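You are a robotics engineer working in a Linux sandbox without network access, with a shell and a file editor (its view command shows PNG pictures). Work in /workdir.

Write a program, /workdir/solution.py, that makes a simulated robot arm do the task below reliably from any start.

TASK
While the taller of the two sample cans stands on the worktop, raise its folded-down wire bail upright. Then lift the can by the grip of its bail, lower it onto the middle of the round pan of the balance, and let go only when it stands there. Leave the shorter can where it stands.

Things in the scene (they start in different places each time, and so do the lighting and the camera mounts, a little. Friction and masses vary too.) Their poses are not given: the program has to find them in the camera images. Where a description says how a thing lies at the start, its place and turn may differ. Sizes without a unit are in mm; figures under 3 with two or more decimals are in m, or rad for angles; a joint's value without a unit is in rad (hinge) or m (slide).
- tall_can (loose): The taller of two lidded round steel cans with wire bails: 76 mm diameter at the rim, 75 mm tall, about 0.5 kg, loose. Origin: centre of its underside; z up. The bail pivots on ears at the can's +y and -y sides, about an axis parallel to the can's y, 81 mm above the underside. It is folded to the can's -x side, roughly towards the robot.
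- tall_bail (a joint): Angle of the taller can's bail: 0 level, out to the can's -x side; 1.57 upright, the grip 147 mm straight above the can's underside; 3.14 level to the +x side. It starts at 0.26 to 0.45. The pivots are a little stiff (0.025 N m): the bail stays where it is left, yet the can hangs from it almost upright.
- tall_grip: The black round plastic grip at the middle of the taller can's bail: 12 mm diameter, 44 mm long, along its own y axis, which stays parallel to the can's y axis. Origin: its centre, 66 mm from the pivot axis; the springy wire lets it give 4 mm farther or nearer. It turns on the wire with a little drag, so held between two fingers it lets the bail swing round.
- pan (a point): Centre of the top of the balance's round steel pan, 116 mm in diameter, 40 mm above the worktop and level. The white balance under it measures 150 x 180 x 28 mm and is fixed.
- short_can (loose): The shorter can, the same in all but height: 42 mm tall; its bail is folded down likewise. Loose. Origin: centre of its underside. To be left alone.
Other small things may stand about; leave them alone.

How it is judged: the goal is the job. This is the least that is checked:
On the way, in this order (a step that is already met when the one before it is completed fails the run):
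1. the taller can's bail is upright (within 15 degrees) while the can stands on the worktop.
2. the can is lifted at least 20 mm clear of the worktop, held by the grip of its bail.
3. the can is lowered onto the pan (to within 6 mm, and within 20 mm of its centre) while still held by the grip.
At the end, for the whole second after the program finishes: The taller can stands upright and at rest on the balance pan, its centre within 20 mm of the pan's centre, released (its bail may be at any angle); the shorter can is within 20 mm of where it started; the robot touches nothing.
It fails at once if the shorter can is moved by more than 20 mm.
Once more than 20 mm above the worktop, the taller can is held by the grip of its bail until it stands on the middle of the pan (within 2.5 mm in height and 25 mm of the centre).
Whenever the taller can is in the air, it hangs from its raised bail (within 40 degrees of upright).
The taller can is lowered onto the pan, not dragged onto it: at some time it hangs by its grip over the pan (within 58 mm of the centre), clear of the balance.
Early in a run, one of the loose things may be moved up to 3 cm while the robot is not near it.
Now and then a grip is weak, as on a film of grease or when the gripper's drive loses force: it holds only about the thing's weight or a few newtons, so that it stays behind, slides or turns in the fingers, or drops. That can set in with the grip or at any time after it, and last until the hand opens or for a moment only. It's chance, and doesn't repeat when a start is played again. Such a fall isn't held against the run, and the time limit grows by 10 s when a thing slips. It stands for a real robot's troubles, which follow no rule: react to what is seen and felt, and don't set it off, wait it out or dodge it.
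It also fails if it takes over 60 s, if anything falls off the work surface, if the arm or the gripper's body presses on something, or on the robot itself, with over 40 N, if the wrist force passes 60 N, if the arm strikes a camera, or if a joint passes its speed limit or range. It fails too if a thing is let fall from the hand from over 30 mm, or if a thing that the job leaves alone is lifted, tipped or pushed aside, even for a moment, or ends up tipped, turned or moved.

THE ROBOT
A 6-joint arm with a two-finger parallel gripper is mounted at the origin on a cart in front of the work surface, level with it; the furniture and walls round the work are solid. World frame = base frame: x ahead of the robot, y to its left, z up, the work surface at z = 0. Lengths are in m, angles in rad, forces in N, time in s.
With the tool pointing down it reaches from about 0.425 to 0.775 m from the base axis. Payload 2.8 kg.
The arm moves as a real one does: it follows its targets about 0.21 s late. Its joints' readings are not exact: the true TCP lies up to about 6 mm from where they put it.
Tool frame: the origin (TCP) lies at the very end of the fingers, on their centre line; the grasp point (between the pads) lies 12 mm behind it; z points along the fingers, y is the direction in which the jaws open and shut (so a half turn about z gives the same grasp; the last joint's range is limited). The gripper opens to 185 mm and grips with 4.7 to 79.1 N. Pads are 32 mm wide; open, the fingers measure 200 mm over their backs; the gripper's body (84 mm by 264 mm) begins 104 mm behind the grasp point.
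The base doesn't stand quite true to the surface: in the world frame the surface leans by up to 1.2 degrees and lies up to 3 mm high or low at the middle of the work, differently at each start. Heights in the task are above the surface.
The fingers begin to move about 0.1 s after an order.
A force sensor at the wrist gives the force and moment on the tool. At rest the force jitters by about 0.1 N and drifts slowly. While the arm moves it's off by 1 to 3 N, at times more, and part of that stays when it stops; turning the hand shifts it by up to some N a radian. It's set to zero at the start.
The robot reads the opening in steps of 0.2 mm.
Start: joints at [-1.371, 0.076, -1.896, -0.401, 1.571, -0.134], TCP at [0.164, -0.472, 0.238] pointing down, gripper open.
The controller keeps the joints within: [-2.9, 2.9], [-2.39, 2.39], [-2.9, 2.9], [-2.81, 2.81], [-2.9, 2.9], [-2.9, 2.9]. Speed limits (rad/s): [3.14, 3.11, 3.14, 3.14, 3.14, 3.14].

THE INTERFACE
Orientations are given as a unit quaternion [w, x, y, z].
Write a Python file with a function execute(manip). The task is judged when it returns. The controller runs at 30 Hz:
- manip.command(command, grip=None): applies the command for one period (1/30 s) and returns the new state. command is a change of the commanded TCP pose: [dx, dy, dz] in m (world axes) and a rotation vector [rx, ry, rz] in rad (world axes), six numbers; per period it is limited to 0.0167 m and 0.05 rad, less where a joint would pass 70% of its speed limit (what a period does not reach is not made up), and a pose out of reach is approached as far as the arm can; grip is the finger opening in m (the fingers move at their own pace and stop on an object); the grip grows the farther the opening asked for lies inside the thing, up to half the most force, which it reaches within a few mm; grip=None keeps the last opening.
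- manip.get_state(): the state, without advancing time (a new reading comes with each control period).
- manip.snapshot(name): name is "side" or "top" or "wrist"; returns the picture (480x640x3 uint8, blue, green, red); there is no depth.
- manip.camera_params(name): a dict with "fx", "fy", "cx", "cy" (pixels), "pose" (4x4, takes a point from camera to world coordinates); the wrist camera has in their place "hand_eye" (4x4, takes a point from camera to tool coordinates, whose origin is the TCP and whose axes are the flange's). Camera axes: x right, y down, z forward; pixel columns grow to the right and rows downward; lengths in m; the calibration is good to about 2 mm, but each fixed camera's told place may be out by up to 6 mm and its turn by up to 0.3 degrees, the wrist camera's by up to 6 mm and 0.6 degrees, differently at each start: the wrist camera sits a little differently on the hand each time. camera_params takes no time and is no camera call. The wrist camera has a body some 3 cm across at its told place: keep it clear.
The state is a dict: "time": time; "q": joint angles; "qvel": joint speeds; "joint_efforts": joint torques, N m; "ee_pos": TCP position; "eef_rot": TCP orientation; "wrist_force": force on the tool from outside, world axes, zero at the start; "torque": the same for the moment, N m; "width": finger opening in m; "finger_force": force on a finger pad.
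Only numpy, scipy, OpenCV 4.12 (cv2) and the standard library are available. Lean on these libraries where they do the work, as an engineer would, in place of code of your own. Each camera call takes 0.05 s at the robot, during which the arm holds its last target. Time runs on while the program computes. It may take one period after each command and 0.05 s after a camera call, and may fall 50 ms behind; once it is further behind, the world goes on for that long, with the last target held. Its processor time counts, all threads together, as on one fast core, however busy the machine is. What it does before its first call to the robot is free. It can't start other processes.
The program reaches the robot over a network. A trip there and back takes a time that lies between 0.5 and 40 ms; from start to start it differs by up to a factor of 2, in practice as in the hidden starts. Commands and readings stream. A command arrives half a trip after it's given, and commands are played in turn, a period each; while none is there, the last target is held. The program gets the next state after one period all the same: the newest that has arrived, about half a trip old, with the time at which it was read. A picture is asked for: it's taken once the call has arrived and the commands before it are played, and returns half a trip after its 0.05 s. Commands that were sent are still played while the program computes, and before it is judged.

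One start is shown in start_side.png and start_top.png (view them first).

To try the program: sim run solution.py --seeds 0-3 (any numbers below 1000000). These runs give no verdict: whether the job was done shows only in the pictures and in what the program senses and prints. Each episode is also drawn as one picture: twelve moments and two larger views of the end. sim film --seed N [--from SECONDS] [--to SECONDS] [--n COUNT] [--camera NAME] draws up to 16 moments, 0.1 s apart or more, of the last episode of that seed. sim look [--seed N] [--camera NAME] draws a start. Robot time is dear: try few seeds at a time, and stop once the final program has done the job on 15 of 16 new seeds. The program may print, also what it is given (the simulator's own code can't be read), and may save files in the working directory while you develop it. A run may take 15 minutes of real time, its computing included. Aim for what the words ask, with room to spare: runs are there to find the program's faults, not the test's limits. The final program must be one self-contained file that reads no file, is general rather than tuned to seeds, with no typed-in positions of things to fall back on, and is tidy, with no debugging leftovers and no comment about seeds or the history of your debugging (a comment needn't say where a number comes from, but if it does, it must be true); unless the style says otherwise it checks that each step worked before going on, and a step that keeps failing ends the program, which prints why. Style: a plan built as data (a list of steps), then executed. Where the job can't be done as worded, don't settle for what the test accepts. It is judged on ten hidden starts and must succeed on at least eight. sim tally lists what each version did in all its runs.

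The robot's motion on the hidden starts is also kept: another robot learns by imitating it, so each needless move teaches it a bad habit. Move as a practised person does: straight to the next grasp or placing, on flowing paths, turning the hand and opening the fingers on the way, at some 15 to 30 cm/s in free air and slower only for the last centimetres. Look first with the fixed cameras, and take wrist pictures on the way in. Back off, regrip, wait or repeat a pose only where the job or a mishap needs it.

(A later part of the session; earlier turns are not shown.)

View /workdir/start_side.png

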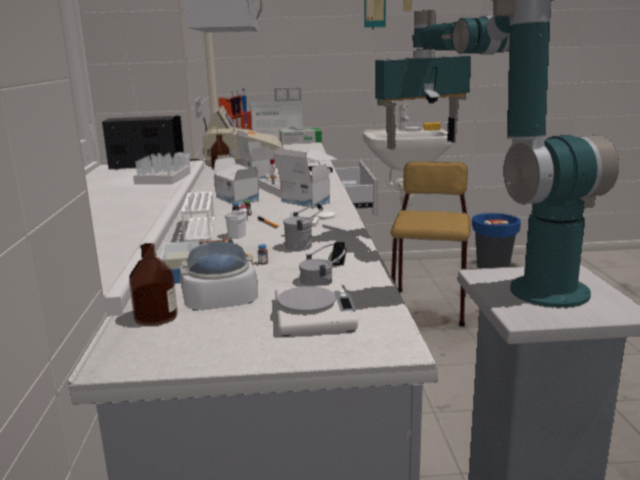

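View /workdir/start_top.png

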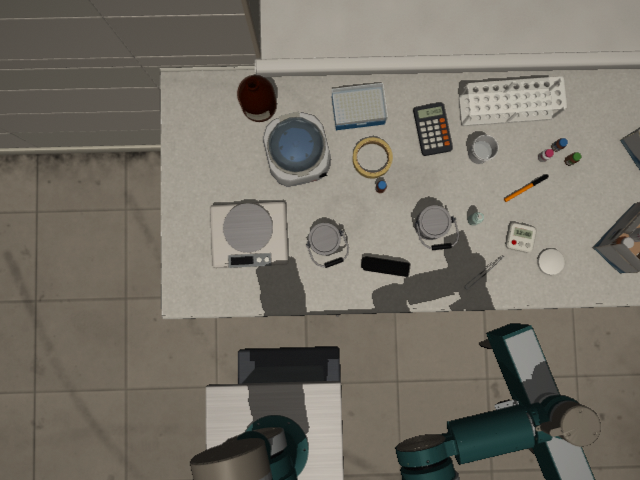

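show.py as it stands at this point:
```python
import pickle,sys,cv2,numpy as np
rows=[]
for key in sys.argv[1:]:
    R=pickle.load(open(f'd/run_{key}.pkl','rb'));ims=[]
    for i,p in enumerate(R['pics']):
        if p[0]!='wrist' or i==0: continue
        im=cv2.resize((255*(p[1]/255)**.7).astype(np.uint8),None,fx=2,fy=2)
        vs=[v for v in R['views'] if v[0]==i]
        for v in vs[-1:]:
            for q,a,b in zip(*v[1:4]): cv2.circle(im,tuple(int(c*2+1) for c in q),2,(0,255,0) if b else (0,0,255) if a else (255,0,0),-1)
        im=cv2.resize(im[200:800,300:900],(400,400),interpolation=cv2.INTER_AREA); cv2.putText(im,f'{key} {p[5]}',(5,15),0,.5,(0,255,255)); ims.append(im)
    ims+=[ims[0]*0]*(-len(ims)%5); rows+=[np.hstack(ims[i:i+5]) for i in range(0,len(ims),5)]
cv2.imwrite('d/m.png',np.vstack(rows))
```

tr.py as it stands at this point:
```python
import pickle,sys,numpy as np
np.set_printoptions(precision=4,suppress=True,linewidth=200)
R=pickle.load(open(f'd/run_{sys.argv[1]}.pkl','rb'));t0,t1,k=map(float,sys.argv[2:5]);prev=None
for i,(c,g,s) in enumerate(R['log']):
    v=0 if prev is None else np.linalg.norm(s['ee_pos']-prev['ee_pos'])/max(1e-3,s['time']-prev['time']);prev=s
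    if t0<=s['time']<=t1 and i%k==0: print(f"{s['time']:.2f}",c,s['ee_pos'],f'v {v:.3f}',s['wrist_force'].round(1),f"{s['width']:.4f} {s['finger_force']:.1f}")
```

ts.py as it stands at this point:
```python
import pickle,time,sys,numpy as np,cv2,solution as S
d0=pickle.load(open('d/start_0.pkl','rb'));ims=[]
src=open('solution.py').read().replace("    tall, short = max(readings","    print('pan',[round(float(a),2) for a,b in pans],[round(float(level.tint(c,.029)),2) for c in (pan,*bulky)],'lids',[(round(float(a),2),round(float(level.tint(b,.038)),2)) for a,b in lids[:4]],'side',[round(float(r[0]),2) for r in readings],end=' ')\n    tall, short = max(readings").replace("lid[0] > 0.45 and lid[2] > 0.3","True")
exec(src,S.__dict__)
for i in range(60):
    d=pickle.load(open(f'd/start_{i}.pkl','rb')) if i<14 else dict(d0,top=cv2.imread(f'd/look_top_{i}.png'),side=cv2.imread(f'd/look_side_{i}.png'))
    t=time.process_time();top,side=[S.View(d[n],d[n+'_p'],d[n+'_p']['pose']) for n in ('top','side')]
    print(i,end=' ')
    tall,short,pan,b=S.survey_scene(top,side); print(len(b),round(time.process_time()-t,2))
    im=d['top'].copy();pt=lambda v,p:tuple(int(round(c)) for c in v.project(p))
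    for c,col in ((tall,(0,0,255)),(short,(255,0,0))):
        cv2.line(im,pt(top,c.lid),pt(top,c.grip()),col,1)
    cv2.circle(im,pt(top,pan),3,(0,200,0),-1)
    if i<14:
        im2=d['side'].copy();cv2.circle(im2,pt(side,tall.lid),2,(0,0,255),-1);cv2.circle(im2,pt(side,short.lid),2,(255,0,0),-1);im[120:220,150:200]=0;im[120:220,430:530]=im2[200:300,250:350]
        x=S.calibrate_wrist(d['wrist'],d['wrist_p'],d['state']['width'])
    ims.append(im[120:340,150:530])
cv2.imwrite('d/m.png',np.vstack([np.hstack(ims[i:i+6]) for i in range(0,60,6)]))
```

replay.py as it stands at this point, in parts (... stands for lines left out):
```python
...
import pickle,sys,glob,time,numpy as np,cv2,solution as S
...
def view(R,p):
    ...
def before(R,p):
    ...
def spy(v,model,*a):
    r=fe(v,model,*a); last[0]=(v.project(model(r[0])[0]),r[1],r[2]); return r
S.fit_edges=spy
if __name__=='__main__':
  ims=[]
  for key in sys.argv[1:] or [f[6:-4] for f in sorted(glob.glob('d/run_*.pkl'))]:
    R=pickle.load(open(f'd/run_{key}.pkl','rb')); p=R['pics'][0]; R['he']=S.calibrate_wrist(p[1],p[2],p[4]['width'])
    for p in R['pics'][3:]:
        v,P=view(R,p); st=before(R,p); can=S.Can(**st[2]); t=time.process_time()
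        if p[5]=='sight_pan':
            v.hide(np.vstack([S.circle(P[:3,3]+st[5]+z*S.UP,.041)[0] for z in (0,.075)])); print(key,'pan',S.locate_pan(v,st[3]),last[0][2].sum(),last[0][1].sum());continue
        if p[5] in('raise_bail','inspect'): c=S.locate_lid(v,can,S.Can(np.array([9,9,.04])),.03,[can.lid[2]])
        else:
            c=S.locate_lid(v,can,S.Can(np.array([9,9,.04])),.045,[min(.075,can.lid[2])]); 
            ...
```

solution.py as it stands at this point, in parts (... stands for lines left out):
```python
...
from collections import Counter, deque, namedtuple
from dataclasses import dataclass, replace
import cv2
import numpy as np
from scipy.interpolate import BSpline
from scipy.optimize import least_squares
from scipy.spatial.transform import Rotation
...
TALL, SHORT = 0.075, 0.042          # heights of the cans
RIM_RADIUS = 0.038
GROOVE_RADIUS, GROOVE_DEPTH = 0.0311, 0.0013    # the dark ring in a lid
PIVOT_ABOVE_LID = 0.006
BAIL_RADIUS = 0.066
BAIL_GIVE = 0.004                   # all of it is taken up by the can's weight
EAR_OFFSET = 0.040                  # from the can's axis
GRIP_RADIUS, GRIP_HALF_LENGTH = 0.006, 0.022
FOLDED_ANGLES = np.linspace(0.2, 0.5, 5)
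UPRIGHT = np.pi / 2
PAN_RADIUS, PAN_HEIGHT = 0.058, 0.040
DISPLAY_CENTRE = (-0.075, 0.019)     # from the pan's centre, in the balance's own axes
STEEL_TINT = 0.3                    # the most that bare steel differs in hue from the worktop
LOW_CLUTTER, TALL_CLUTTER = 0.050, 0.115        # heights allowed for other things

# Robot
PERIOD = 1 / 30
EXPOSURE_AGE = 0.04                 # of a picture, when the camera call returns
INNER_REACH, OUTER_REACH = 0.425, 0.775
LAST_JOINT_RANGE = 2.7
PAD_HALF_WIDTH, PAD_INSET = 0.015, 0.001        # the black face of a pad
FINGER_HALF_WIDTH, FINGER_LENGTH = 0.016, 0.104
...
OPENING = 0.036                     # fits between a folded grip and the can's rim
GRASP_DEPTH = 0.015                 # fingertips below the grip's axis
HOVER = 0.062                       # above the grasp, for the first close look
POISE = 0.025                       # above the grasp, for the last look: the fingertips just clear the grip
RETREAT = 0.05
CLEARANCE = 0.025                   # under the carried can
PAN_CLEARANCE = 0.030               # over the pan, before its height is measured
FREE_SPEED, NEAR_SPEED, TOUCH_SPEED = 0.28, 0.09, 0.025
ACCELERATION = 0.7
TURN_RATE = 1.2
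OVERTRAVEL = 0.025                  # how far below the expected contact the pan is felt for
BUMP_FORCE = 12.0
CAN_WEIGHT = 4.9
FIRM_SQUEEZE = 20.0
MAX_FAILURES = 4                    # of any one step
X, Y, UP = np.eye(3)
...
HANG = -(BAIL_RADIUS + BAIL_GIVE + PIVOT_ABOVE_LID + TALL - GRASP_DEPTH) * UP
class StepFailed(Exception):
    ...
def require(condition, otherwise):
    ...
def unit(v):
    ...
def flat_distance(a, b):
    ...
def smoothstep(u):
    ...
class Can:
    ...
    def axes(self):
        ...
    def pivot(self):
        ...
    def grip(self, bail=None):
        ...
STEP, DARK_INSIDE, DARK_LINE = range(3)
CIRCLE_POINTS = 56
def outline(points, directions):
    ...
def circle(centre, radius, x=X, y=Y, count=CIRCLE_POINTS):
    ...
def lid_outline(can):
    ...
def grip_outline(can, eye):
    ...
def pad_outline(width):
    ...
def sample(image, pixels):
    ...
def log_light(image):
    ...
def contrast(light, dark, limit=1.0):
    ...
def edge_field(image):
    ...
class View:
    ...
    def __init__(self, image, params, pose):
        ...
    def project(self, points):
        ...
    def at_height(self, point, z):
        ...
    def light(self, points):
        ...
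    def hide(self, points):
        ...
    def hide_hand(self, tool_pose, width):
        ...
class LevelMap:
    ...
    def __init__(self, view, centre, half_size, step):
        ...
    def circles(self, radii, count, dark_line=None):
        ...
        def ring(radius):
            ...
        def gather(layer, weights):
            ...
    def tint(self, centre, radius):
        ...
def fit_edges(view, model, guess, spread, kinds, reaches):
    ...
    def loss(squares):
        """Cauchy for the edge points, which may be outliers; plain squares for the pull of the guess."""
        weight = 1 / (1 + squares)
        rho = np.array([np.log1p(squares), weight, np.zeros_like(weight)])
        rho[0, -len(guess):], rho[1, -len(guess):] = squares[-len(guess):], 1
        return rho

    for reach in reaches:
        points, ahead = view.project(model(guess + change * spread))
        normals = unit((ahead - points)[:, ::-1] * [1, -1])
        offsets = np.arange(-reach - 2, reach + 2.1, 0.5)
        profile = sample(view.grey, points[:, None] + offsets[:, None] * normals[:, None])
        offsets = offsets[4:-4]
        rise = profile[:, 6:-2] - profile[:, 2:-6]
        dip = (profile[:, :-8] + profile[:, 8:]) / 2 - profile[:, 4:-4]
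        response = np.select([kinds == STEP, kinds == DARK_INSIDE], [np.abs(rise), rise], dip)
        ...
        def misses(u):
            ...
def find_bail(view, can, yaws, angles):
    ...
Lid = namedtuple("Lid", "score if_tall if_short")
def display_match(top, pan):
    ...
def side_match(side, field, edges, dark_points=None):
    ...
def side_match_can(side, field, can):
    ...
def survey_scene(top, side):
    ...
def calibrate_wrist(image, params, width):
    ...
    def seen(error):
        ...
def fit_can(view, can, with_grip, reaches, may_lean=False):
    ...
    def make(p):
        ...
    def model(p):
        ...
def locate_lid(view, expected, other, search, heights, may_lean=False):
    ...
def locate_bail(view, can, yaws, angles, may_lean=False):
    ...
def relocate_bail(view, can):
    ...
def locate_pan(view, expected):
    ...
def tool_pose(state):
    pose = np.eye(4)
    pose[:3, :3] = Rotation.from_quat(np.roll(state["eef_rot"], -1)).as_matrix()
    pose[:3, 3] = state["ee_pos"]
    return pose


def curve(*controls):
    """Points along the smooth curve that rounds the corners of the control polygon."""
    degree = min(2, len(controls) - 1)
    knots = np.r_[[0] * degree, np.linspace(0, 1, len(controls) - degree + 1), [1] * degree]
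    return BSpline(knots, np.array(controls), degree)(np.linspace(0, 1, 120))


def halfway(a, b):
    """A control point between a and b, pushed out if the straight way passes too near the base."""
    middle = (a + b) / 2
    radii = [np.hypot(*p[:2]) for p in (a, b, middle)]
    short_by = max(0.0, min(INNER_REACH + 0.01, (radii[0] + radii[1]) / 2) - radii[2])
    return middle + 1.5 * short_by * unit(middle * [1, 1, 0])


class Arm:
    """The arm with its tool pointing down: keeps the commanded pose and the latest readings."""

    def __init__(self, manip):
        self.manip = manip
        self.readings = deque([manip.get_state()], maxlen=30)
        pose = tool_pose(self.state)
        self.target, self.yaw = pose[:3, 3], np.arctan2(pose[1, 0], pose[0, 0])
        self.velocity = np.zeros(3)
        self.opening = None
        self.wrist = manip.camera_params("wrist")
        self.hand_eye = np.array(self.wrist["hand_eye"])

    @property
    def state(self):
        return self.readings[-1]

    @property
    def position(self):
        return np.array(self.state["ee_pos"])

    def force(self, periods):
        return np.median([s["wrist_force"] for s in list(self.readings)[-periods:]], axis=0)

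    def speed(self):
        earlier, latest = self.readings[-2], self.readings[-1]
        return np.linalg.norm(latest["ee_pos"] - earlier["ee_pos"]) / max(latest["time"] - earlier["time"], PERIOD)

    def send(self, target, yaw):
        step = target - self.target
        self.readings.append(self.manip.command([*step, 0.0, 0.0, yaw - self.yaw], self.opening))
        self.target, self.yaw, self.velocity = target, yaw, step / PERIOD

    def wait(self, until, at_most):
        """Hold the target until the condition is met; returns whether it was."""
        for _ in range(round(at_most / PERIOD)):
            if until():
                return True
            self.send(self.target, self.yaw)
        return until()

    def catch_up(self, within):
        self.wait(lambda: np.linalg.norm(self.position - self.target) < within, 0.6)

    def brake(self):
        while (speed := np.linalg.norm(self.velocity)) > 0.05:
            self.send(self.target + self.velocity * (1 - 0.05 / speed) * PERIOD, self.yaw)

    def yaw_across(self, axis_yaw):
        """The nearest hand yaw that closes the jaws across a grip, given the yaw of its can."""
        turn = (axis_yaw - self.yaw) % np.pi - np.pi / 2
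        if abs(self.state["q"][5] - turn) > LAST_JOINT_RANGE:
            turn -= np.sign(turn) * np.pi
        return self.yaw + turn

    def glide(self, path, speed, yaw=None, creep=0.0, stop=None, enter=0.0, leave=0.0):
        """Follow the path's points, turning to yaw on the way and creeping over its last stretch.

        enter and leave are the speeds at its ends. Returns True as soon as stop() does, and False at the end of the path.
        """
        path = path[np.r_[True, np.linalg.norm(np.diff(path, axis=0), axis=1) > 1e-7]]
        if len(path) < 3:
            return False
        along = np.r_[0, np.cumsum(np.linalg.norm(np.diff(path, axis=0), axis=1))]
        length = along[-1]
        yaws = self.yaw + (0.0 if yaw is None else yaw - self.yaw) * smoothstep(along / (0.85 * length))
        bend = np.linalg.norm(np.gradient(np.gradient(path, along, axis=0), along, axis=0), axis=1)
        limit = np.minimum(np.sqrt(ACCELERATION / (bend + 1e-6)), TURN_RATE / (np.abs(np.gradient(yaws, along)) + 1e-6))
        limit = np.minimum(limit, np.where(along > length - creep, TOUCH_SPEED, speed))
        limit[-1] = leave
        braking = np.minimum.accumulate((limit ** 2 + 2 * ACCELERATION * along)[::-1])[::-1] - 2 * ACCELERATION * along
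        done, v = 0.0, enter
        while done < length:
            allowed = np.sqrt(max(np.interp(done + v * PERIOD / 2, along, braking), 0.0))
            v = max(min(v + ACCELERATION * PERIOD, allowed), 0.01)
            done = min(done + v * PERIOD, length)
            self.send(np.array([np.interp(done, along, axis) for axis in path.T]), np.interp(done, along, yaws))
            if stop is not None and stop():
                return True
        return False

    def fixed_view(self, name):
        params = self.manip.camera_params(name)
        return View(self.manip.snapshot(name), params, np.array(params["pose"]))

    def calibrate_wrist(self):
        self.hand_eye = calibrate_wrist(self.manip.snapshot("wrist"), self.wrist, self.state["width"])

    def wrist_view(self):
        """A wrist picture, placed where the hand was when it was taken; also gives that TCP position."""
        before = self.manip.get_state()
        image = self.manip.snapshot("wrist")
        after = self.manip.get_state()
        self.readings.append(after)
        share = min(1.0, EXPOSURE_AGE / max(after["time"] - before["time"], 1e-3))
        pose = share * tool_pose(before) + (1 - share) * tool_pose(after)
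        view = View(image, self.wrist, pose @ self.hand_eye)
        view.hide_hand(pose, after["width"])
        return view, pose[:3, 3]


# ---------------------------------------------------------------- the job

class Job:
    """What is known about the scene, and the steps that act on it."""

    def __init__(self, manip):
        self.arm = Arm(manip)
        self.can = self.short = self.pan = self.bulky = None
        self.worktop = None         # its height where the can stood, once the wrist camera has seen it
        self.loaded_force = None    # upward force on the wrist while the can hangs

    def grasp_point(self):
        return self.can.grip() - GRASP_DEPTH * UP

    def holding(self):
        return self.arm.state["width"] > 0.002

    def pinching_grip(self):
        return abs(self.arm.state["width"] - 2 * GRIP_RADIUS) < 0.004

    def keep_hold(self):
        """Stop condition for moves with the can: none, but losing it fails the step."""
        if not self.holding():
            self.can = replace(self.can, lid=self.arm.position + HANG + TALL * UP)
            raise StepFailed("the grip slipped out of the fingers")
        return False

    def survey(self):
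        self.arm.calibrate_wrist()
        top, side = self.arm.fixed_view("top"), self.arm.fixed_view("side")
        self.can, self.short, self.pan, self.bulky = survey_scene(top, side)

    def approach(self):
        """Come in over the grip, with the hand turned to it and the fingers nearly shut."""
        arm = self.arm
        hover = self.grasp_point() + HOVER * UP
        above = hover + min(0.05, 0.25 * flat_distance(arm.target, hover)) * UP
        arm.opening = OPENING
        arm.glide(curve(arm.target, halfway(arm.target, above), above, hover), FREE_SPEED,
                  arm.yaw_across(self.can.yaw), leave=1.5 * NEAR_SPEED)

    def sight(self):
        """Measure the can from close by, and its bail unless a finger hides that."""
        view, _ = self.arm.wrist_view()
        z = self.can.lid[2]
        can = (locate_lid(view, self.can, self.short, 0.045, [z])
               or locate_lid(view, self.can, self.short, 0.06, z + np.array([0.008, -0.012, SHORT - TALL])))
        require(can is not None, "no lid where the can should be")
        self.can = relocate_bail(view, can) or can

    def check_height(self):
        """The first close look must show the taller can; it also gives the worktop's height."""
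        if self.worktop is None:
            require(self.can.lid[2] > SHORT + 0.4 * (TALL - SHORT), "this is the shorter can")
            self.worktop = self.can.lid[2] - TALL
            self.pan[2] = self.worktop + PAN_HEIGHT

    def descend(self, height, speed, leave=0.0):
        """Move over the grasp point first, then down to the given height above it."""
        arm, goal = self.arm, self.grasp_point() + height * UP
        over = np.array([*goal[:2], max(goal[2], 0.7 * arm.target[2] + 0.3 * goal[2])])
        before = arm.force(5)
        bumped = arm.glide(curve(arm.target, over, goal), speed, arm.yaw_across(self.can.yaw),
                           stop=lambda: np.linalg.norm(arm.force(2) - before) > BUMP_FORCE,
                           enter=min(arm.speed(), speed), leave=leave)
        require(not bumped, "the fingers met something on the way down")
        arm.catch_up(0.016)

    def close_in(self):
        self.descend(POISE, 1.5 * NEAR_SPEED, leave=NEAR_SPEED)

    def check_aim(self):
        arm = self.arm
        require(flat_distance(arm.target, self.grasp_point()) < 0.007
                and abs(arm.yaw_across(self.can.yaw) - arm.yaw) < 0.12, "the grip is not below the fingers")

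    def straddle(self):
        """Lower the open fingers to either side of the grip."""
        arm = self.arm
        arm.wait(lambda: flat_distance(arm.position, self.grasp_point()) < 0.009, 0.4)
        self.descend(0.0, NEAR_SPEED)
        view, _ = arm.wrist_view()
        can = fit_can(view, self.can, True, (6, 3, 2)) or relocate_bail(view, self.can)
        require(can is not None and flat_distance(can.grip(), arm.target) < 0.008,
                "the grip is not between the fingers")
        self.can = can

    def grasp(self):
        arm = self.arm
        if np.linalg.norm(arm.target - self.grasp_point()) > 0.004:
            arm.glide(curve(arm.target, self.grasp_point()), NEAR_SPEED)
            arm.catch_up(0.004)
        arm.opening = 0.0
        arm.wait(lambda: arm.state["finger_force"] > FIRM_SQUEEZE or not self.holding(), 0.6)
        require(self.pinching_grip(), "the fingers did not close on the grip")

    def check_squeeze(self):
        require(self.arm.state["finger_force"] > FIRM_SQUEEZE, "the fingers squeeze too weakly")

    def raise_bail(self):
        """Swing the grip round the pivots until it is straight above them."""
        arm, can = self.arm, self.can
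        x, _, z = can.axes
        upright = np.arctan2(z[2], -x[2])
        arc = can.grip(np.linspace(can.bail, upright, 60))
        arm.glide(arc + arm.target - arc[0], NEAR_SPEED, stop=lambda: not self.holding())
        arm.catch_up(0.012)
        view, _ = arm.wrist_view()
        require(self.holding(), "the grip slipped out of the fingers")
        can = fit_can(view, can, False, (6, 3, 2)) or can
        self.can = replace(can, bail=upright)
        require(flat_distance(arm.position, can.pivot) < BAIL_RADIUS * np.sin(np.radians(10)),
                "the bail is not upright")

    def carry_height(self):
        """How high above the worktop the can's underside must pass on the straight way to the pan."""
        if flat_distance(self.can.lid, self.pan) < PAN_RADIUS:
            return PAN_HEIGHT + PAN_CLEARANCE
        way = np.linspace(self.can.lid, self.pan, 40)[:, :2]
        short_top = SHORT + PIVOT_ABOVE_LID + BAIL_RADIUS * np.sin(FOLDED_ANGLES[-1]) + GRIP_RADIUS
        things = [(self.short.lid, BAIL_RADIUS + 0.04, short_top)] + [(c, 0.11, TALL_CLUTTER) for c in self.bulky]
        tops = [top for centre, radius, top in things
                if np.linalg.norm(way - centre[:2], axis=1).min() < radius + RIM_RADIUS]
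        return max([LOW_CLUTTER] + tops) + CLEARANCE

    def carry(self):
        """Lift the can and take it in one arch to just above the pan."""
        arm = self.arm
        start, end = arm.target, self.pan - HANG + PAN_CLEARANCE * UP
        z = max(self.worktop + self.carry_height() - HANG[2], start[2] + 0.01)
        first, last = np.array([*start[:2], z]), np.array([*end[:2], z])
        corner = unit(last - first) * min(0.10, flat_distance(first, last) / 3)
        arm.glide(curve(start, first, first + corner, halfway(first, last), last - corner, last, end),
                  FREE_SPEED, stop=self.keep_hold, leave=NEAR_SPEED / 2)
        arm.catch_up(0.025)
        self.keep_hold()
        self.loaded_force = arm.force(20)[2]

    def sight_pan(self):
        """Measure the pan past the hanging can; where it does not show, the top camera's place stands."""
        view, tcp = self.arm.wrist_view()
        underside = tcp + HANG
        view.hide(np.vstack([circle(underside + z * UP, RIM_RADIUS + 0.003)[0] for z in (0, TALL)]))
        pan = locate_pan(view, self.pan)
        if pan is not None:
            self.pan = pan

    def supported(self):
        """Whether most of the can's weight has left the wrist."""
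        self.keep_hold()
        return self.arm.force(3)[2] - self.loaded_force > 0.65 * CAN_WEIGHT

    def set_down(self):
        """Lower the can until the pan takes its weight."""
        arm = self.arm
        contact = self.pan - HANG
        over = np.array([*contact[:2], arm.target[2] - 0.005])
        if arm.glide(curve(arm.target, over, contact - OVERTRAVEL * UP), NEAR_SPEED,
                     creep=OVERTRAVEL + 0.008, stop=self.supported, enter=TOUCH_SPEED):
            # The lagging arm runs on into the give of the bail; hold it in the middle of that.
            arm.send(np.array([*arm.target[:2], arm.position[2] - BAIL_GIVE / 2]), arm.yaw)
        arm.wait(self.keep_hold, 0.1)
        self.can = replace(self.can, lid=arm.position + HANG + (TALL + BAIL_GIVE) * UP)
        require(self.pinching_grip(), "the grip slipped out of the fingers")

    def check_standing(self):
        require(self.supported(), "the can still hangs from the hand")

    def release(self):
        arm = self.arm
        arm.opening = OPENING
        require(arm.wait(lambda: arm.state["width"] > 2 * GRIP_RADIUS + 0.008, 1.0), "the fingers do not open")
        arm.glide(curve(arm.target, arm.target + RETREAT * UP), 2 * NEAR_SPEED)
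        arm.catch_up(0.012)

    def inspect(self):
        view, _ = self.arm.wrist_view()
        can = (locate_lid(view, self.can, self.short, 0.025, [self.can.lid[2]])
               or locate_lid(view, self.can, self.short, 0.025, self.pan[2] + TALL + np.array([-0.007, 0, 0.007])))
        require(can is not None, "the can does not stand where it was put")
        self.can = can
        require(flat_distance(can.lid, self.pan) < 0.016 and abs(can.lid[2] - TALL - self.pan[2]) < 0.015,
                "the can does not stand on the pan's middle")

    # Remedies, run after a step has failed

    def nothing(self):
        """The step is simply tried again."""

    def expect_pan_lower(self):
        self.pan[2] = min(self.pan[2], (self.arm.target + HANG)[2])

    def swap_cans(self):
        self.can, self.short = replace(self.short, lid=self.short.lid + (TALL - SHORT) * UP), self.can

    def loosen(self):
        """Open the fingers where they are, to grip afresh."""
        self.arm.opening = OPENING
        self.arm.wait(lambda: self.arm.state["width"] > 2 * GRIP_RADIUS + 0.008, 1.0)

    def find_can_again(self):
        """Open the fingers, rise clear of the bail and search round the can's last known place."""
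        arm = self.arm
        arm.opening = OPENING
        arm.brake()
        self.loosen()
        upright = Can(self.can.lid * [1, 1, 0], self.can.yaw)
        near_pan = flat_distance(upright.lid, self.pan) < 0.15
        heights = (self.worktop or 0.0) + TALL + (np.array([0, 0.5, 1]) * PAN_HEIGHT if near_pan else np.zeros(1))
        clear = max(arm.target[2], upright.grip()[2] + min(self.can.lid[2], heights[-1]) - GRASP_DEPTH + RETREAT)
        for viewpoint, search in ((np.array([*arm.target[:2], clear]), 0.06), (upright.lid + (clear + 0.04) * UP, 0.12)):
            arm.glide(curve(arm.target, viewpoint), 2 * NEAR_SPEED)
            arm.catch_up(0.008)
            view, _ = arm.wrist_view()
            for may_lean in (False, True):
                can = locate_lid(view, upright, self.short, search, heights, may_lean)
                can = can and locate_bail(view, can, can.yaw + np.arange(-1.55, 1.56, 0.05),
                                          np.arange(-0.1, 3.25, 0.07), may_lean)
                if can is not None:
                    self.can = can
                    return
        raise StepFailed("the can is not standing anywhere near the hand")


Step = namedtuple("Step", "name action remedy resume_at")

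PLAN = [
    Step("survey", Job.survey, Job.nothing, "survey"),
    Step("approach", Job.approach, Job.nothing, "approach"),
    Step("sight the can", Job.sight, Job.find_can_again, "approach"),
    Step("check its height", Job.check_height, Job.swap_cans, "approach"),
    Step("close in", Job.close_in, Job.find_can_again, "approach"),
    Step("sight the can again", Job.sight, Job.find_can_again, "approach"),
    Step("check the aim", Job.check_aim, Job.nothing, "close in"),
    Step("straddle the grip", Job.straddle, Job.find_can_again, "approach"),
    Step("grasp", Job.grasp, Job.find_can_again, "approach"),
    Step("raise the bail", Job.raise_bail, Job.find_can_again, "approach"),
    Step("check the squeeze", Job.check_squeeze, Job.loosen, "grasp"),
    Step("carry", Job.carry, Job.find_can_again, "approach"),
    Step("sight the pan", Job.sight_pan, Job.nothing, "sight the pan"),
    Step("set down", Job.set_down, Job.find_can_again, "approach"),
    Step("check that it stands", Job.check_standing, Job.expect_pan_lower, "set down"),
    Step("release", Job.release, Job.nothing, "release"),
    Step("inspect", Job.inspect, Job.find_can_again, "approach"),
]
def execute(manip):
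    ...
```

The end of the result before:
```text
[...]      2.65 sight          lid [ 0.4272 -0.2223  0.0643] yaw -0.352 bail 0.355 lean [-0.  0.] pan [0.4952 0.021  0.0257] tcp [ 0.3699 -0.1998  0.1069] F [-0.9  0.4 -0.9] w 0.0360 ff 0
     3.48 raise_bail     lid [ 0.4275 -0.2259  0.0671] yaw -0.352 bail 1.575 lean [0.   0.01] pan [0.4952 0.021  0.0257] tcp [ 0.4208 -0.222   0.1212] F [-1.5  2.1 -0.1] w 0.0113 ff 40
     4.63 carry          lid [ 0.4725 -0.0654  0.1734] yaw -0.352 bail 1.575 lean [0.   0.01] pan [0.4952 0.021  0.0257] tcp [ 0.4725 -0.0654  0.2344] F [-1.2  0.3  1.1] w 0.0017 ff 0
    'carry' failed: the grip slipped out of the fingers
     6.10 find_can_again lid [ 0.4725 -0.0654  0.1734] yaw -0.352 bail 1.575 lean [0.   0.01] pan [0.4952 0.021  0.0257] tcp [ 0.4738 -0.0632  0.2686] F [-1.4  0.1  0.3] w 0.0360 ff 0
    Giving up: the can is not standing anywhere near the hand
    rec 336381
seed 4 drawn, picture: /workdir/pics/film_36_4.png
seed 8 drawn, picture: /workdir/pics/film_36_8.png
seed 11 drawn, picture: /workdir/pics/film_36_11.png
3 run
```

```bash
cd /workdir; cp d/run_388260.pkl d/run_swap.pkl; python3 show.py 388260 336381; f=$(sim film --seed 11 --from 5.6 --to 7.2 --n 16 --camera wrist | awk '{print $2}'); cp $f d/f.png; python3 tr.py 336381 4.6 6.4 2
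```

View /workdir/d/m.png

View /workdir/d/f.png

```text
4.70 [ 0.4272 -0.222   0.1235] [ 0.4233 -0.2227  0.1215] v 0.034 [-1.9 -0.8 -0.3] 0.0113 39.5
4.77 [ 0.4272 -0.2219  0.1289] [ 0.4247 -0.2228  0.1216] v 0.017 [-2.2 -0.7 -0.4] 0.0113 39.5
4.83 [ 0.4273 -0.2217  0.1374] [ 0.4253 -0.2225  0.1219] v 0.009 [-2.  -0.7 -0.1] 0.0113 39.5
4.90 [ 0.4274 -0.2212  0.1491] [ 0.4252 -0.222   0.1226] v 0.021 [-1.3 -1.  -1.6] 0.0113 39.5
4.97 [ 0.4277 -0.2201  0.1638] [ 0.4252 -0.2215  0.1265] v 0.072 [-1.  -1.8 -2.6] 0.0113 39.6
5.03 [ 0.4284 -0.2177  0.1815] [ 0.4247 -0.2205  0.1326] v 0.105 [-0.6 -0.2 -7.8] 0.0113 39.5
5.10 [ 0.4295 -0.2136  0.199 ] [ 0.4248 -0.2197  0.142 ] v 0.155 [-2.2  0.3 -7.3] 0.0113 39.5
5.17 [ 0.4311 -0.2082  0.213 ] [ 0.4256 -0.2187  0.1548] v 0.203 [-0.8  0.6 -7.1] 0.0113 39.5
5.23 [ 0.4329 -0.2017  0.2228] [ 0.427  -0.2171  0.1699] v 0.236 [-1.3  0.5 -6.6] 0.0113 39.5
5.30 [ 0.4349 -0.1943  0.2289] [ 0.4289 -0.2143  0.1855] v 0.239 [-1.2 -0.8 -5.3] 0.0113 39.5
5.37 [ 0.4373 -0.186   0.2319] [ 0.4309 -0.2102  0.1997] v 0.216 [-1.   0.3 -4.7] 0.0113 39.5
5.43 [ 0.4404 -0.175   0.2323] [ 0.4328 -0.2047  0.211 ] v 0.183 [-1.   0.2 -4.2] 0.0113 39.5
5.50 [ 0.4443 -0.1608  0.2323] [ 0.4347 -0.1978  0.219 ] v 0.156 [-0.4 -0.1 -4.8] 0.0113 39.5
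5.57 [ 0.4491 -0.1437  0.2323] [ 0.4368 -0.1894  0.2241] v 0.153 [-0.7 -0.5 -5.2] 0.0113 39.5
5.63 [ 0.4541 -0.1258  0.2323] [ 0.4395 -0.1787  0.2269] v 0.178 [-1.5 -0.  -6.2] 0.0113 39.5
5.70 [ 0.4591 -0.1078  0.2323] [ 0.4429 -0.1657  0.2283] v 0.211 [-2.1 -2.3 -6.2] 0.0113 39.5
5.77 [ 0.4642 -0.0898  0.2323] [ 0.4472 -0.1509  0.2293] v 0.237 [-1.8 -1.7 -0.1] 0.0134 0.0
5.83 [ 0.4692 -0.0718  0.2323] [ 0.4525 -0.1351  0.2308] v 0.256 [-1.  -0.9 -0.1] 0.0168 0.0
5.90 [ 0.4742 -0.0539  0.2323] [ 0.4575 -0.1182  0.2315] v 0.267 [-0.2  0.6 -0.1] 0.0178 0.0
5.97 [ 0.4793 -0.0359  0.2323] [ 0.4623 -0.1008  0.2324] v 0.272 [-1.2 -0.1 -1.1] 0.0158 0.0
6.03 [ 0.4839 -0.0194  0.2323] [ 0.4674 -0.0831  0.2338] v 0.277 [-1.  -0.9 -0.8] 0.0065 0.0
6.10 [ 0.4876 -0.0059  0.2309] [ 0.4725 -0.0654  0.2344] v 0.276 [-1.4  0.3  1.1] 0.0017 0.0
6.17 [0.4898 0.0019 0.2296] [ 0.4773 -0.0482  0.2345] v 0.265 [-0.8  0.6  0.3] 0.0005 0.0
6.23 [0.4903 0.0034 0.2294] [ 0.4813 -0.0322  0.2338] v 0.239 [-0.5  0.8 -0.3] 0.0005 0.0
6.30 [0.4903 0.0034 0.2294] [ 0.4841 -0.019   0.2325] v 0.191 [-0.4  1.4 -0.5] 0.0067 0.0
6.37 [0.4903 0.0034 0.2294] [ 0.4857 -0.0096  0.2311] v 0.128 [-0.9  1.2 -0.1] 0.0178 0.0
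```

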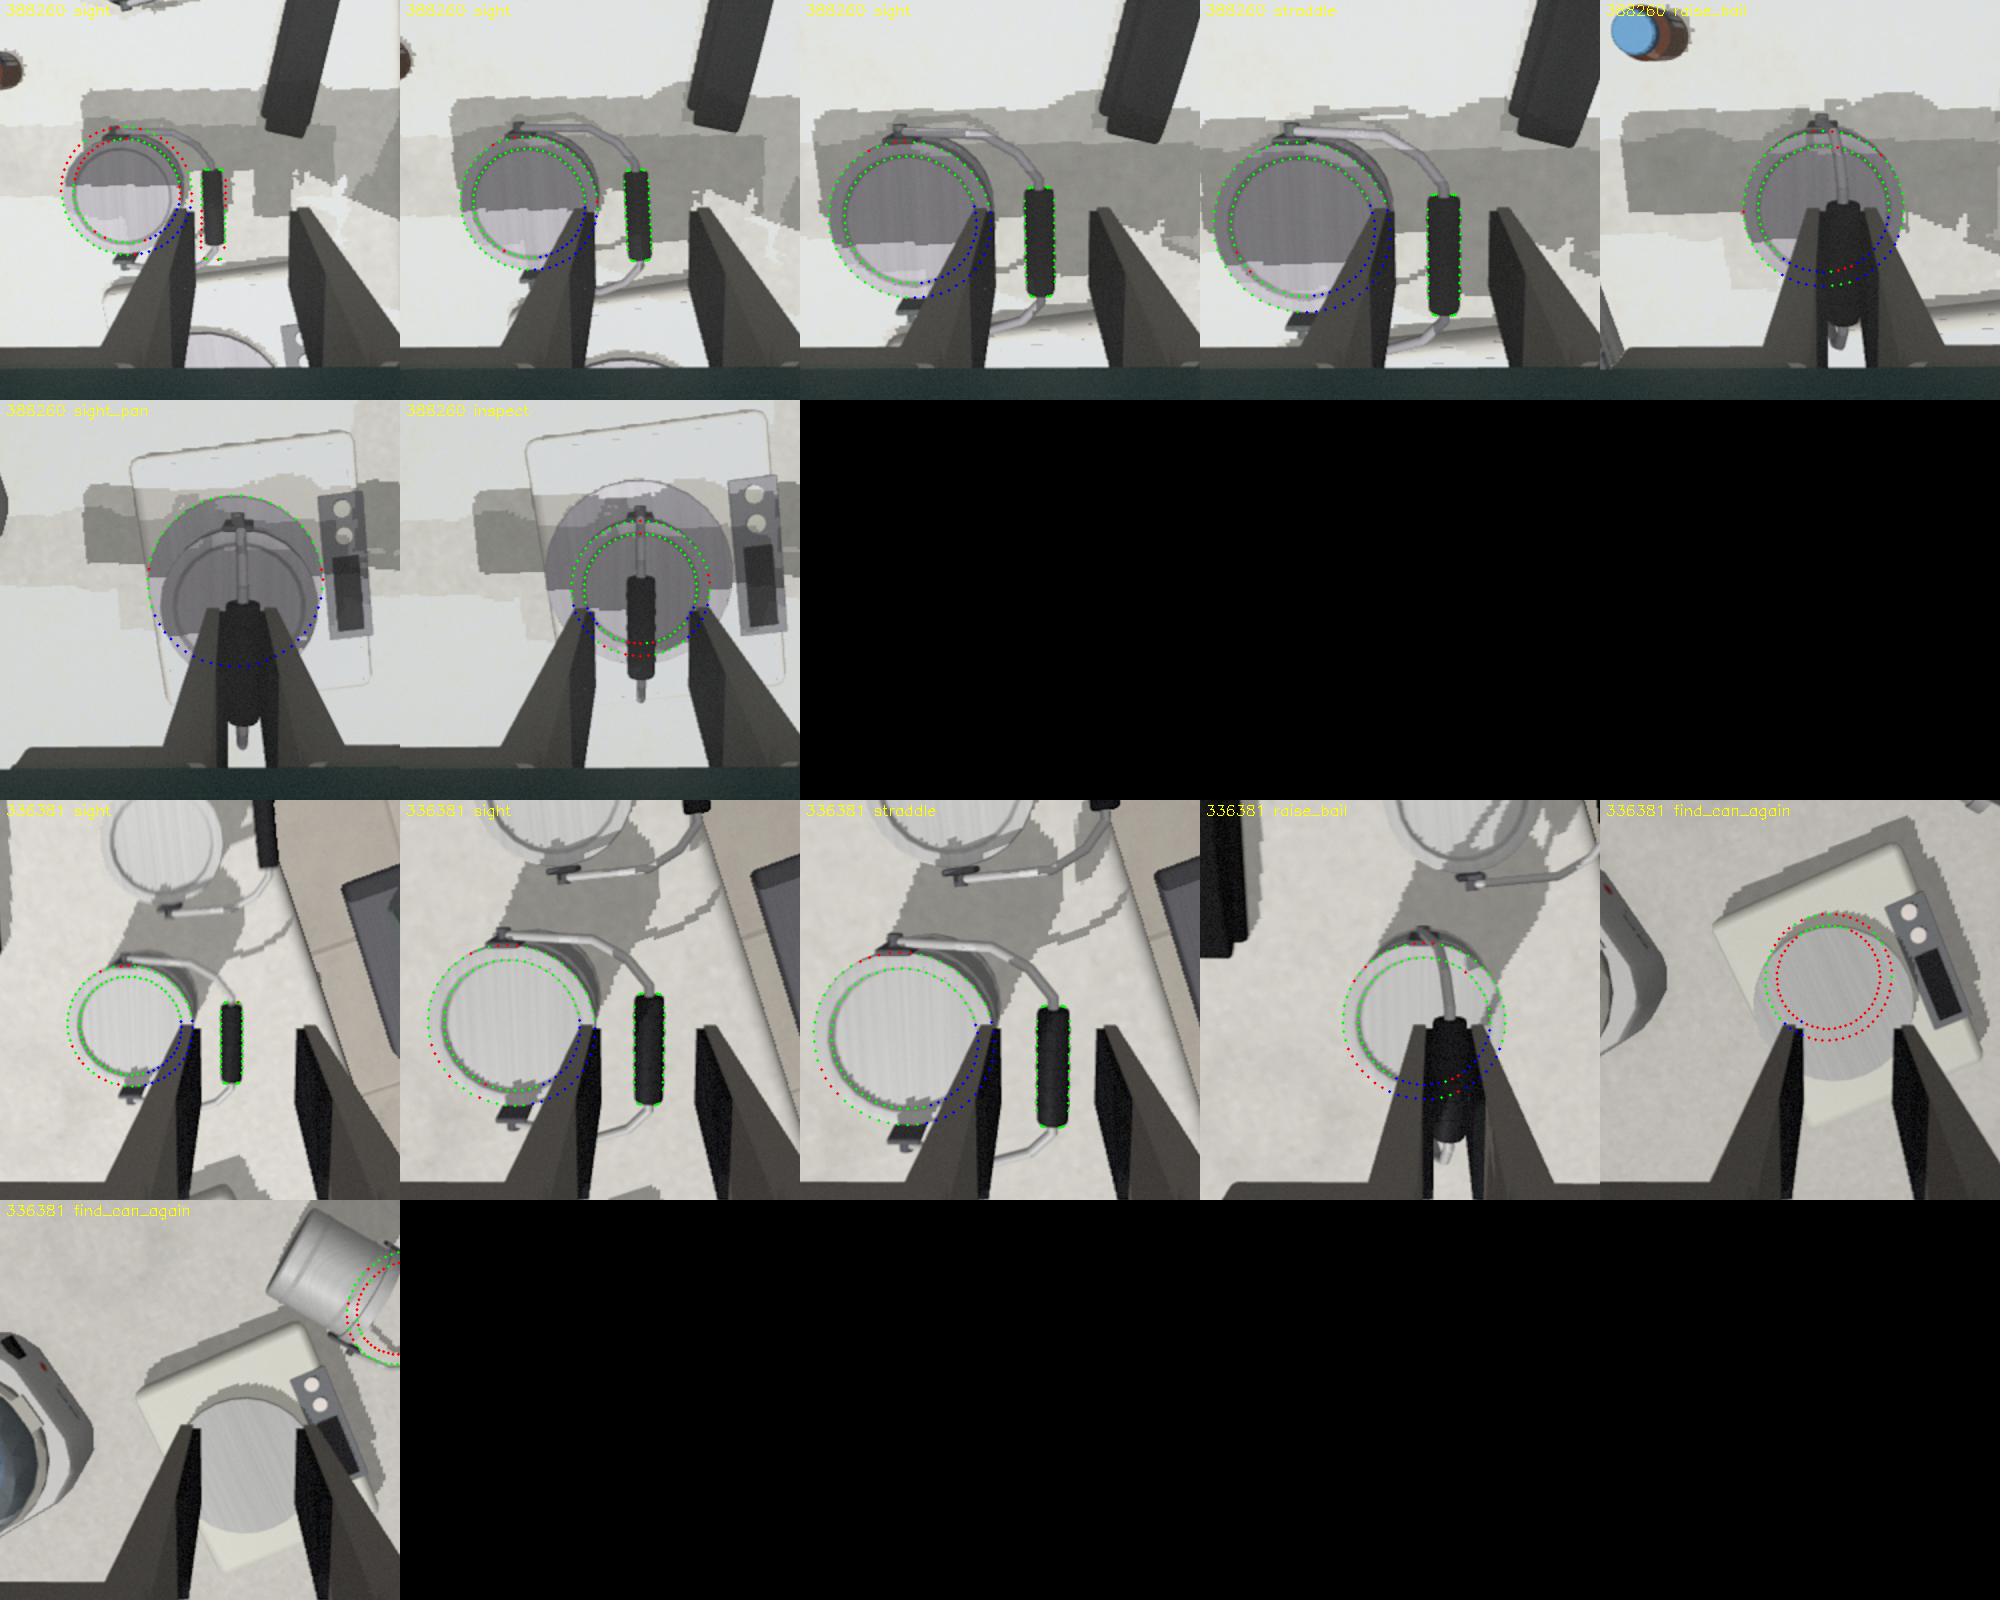

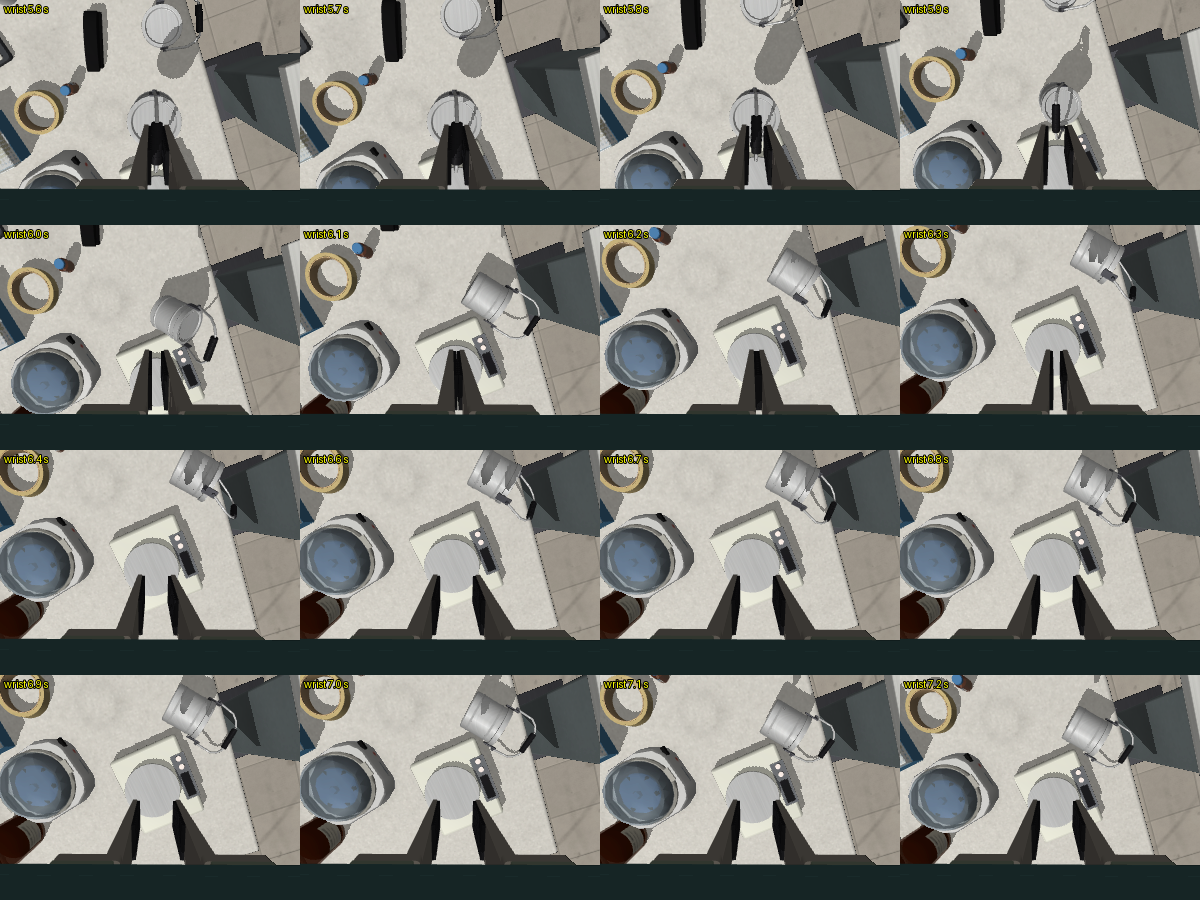

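```bash
cd /workdir; python3 - <<'E'
s=open('solution.py').read()
def rep(a,b):
    global s
    assert s.count(a)==1,(a,s.count(a)); s=s.replace(a,b)
rep("np.arange(-reach - 2, reach + 2.1, 0.5)","np.arange(-reach - 3, reach + 3.1, 0.5)")
rep('''        offsets = offsets[4:-4]
        rise = profile[:, 6:-2] - profile[:, 2:-6]
        dip = (profile[:, :-8] + profile[:, 8:]) / 2 - profile[:, 4:-4]
''','''        offsets = offsets[6:-6]
        rise = profile[:, 8:-4] - profile[:, 4:-8]
        dip = np.minimum(profile[:, :-12], profile[:, 12:]) - profile[:, 6:-6]
''')
a=s.index('    def check_height');b=s.index('    def descend')
s=s[:a]+'''    def check_height(self):
        require(self.can.lid[2] > SHORT + 0.35 * (TALL - SHORT), "this is the shorter can")

'''+s[b:]
rep('''    Step("check the aim"''','''    Step("check its height again", Job.check_height, Job.swap_cans, "approach"),
    Step("check the aim"''')
rep('''                "the grip is not between the fingers")
        self.can = can
''','''                "the grip is not between the fingers")
        self.can = can
        if self.worktop is None:
            self.worktop = can.lid[2] - TALL
            self.pan[2] = self.worktop + PAN_HEIGHT
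''')
a=s.index('    def carry_height');b=s.index('        arm.catch_up(0.025)')
s=s[:a]+'''    def height_needed(self, a, b):
        """How high above the worktop the can's underside must pass on the straight way from a to b."""
        way = np.linspace(a, b, 40)[:, :2]
        things = [(self.short.lid, EAR_OFFSET + 0.01 + MAY_SHIFT, SHORT + 2 * PIVOT_ABOVE_LID),
                  (self.short.grip(), GRIP_HALF_LENGTH + 0.02 + MAY_SHIFT,
                   self.short.grip(FOLDED_ANGLES[-1])[2] - self.short.lid[2] + SHORT + GRIP_RADIUS)]
        things += [(centre, BULKY_RADIUS, TALL_CLUTTER) for centre in self.bulky]
        tops = [LOW_CLUTTER]
        for centre, radius, top in things:
            nearest = np.linalg.norm(way - centre[:2], axis=1).min()
            left_behind = nearest >= flat_distance(self.can.lid, centre) - 0.002 and nearest > RIM_RADIUS + radius / 2
            if nearest < radius + RIM_RADIUS and not left_behind:
                tops.append(top)
        return max(tops) + CLEARANCE

    def carry(self):
        """Lift the can and take it to just above the pan, in one arch no higher than the things below it need."""
        arm = self.arm
        start, end = arm.target, self.pan - HANG + PAN_CLEARANCE * UP
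        distance = flat_distance(start, end)
        if distance < PAN_RADIUS:
            controls = [np.array([*start[:2], max(start[2], end[2]) + 0.005])]
        else:
            stations = curve(start, halfway(start, end), end, count=max(4, round(distance / 0.07) + 1))
            controls = [np.array([*station[:2], max(end[2] + 0.005, self.worktop - HANG[2]
                                                    + self.height_needed(stations[max(i - 1, 0)], end))])
                        for i, station in enumerate(stations)]
        arm.glide(curve(start, *controls, end), FREE_SPEED, stop=self.keep_hold, leave=NEAR_SPEED / 2)
'''+s[b:]
rep("def curve(*controls):","def curve(*controls, count=160):")
rep("(np.linspace(0, 1, 120))","(np.linspace(0, 1, count))")
rep("LOW_CLUTTER, TALL_CLUTTER = 0.050, 0.115        # heights allowed for other things\n","""LOW_CLUTTER, TALL_CLUTTER = 0.050, 0.115        # heights allowed for small and for bulky other things
BULKY_RADIUS = 0.11
MAY_SHIFT = 0.03                    # how far a loose thing may be moved after the survey
""")
rep("self.short, 0.045, [z])","self.short, MAY_SHIFT + 0.015, [z])")
open('solution.py','w').write(s)
E
cat > t4.py <<'E'
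from replay import *
R=pickle.load(open('d/run_swap.pkl','rb')); p=R['pics'][3]; v,P=view(R,p); can=S.Can(**before(R,p)[2]); far=S.Can(np.array([9,9,.04]))
print(S.locate_lid(v,can,far,.045,[.075]),last[0][2].sum(),last[0][1].sum()); print(S.locate_lid(v,can,far,.06,.075+np.array([.008,-.012,-.033])),last[0][2].sum(),last[0][1].sum())
# carry paths on the calibrated starts
class A:
    def glide(s,path,*a,**k): s.path=path; raise KeyboardInterrupt
im=np.full((14*130,1200,3),255,np.uint8)
for i in range(14):
    d=pickle.load(open(f'd/start_{i}.pkl','rb')); j=S.Job.__new__(S.Job); j.arm=A()
    j.can,j.short,j.pan,j.bulky=S.survey_scene(*[S.View(d[n],d[n+'_p'],d[n+'_p']['pose']) for n in('top','side')]); j.worktop=0; j.can.bail=S.UPRIGHT; j.arm.target=j.grasp_point()
    try: j.carry()
    except KeyboardInterrupt: pass
    P=j.arm.path+S.HANG; u=S.unit((j.pan-j.can.lid)*[1,1,0]); f=lambda p:(int(150+((p-j.can.lid)@u)*800),int(i*130+125-p[2]*800))
    cv2.polylines(im,[np.array([f(p) for p in P])],False,(0,0,255)); cv2.line(im,(0,i*130+125),(1200,i*130+125),(0,0,0))
    n=np.cross(S.UP,u)
    for c,r,t in((j.short.lid,.04,'lid'),(j.short.grip(),.022,'grip'),(j.pan,.058,'pan')):
        cv2.line(im,f(c-r*u),f(c+r*u),(255,0,0),2); cv2.putText(im,f'{t} {(c-j.can.lid)@n*1000:.0f}',f(c+r*u),0,.4,(0,0,0))
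    print(i,'max',P[:,2].max().round(3),'min r',np.hypot(P[:,0],P[:,1]).min().round(3))
cv2.imwrite('d/f.png',np.hstack([im[:910,:800],im[910:,:800]]))
E
python3 t4.py; cat > ratios.py <<'E'
import subprocess,re
o=subprocess.run('python3 replay.py',shell=True,capture_output=True,text=True).stdout
r=[];g=[]
for l in o.splitlines():
    m=re.findall(r"'(\d+)/(\d+)'",l)
    if 'None' in l: print(l)
    elif m:
        m=[tuple(map(int,x)) for x in m]; r.append((round((m[0][0]+m[1][0])/(m[0][1]+m[1][1]),2),l.split()[:2]))
        if m[2][1]: g.append((round(m[2][0]/m[2][1],2),l.split()[:2]))
print(len(r),sorted(r)[:10]);print(sorted(g)[:8])
E
sed -i 's/\[min(.075,can.lid\[2\])\]/[can.lid[2] if can.lid[2]<.112 else .108]/' replay.py; python3 ratios.py
```

View /workdir/d/f.png

```text
Can(lid=array([ 0.4884, -0.1535,  0.0727]), yaw=np.float64(-0.07983278208814841), bail=np.float64(0.5), lean=(np.float64(0.00021934287659510887), np.float64(-0.0005598427273127474))) 53 93
Can(lid=array([ 0.4997, -0.1424,  0.0345]), yaw=np.float64(-0.07947647593753786), bail=np.float64(0.5), lean=(np.float64(0.0023170452412235214), np.float64(0.005969257530315035))) 91 95
0 max 0.075 min r 0.522
1 max 0.111 min r 0.457
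2 max 0.111 min r 0.435
3 max 0.111 min r 0.421
4 max 0.111 min r 0.455
5 max 0.111 min r 0.483
6 max 0.075 min r 0.498
7 max 0.111 min r 0.495
8 max 0.075 min r 0.47
9 max 0.075 min r 0.465
10 max 0.111 min r 0.504
11 max 0.075 min r 0.465
12 max 0.111 min r 0.533
13 max 0.111 min r 0.472
336381 find_can_again None ['16/52', '12/54', '0/0'] 0.048
336381 find_can_again None ['11/52', '12/56', '0/0'] 0.045
370397 find_can_again None ['21/56', '21/56', '0/0'] 0.045
378326 find_can_again None ['20/56', '14/56', '0/0'] 0.044
378326 sight          None ['22/56', '24/56', '0/0'] 0.044
378326 sight          None ['21/46', '21/46', '0/0'] 0.044
378326 find_can_again None ['23/46', '19/48', '0/0'] 0.046
388260 sight          None ['22/44', '30/46', '19/36'] 0.087
388260 sight          None ['19/47', '29/43', '0/0'] 0.048
drop336381 find_can_again None ['16/56', '14/56', '0/0'] 0.049
drop370397 find_can_again None ['21/56', '21/56', '0/0'] 0.043
drop378326 find_can_again None ['20/56', '14/56', '0/0'] 0.045
drop378326 sight          None ['22/56', '24/56', '0/0'] 0.047
drop378326 sight          None ['21/46', '21/46', '0/0'] 0.046
drop378326 find_can_again None ['23/46', '19/48', '0/0'] 0.044
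swap sight          None ['22/44', '30/46', '19/36'] 0.085
swap sight          None ['19/47', '29/43', '0/0'] 0.044
95 [(0.73, ['343065', 'inspect']), (0.74, ['336381', 'raise_bail']), (0.75, ['355017', 'raise_bail']), (0.76, ['drop336381', 'raise_bail']), (0.77, ['343065', 'sight']), (0.78, ['drop355017', 'raise_bail']), (0.8, ['362998', 'raise_bail']), (0.8, ['392821', 'inspect']), (0.81, ['355017', 'sight']), (0.81, ['drop355017', 'inspect'])]
[(0.59, ['355017', 'sight']), (0.62, ['drop355017', 'sight']), (0.67, ['362998', 'straddle']), (0.75, ['370397', 'straddle']), (0.75, ['378326', 'straddle']), (0.75, ['drop370397', 'straddle']), (0.75, ['drop378326', 'straddle']), (0.78, ['370397', 'sight'])]
```

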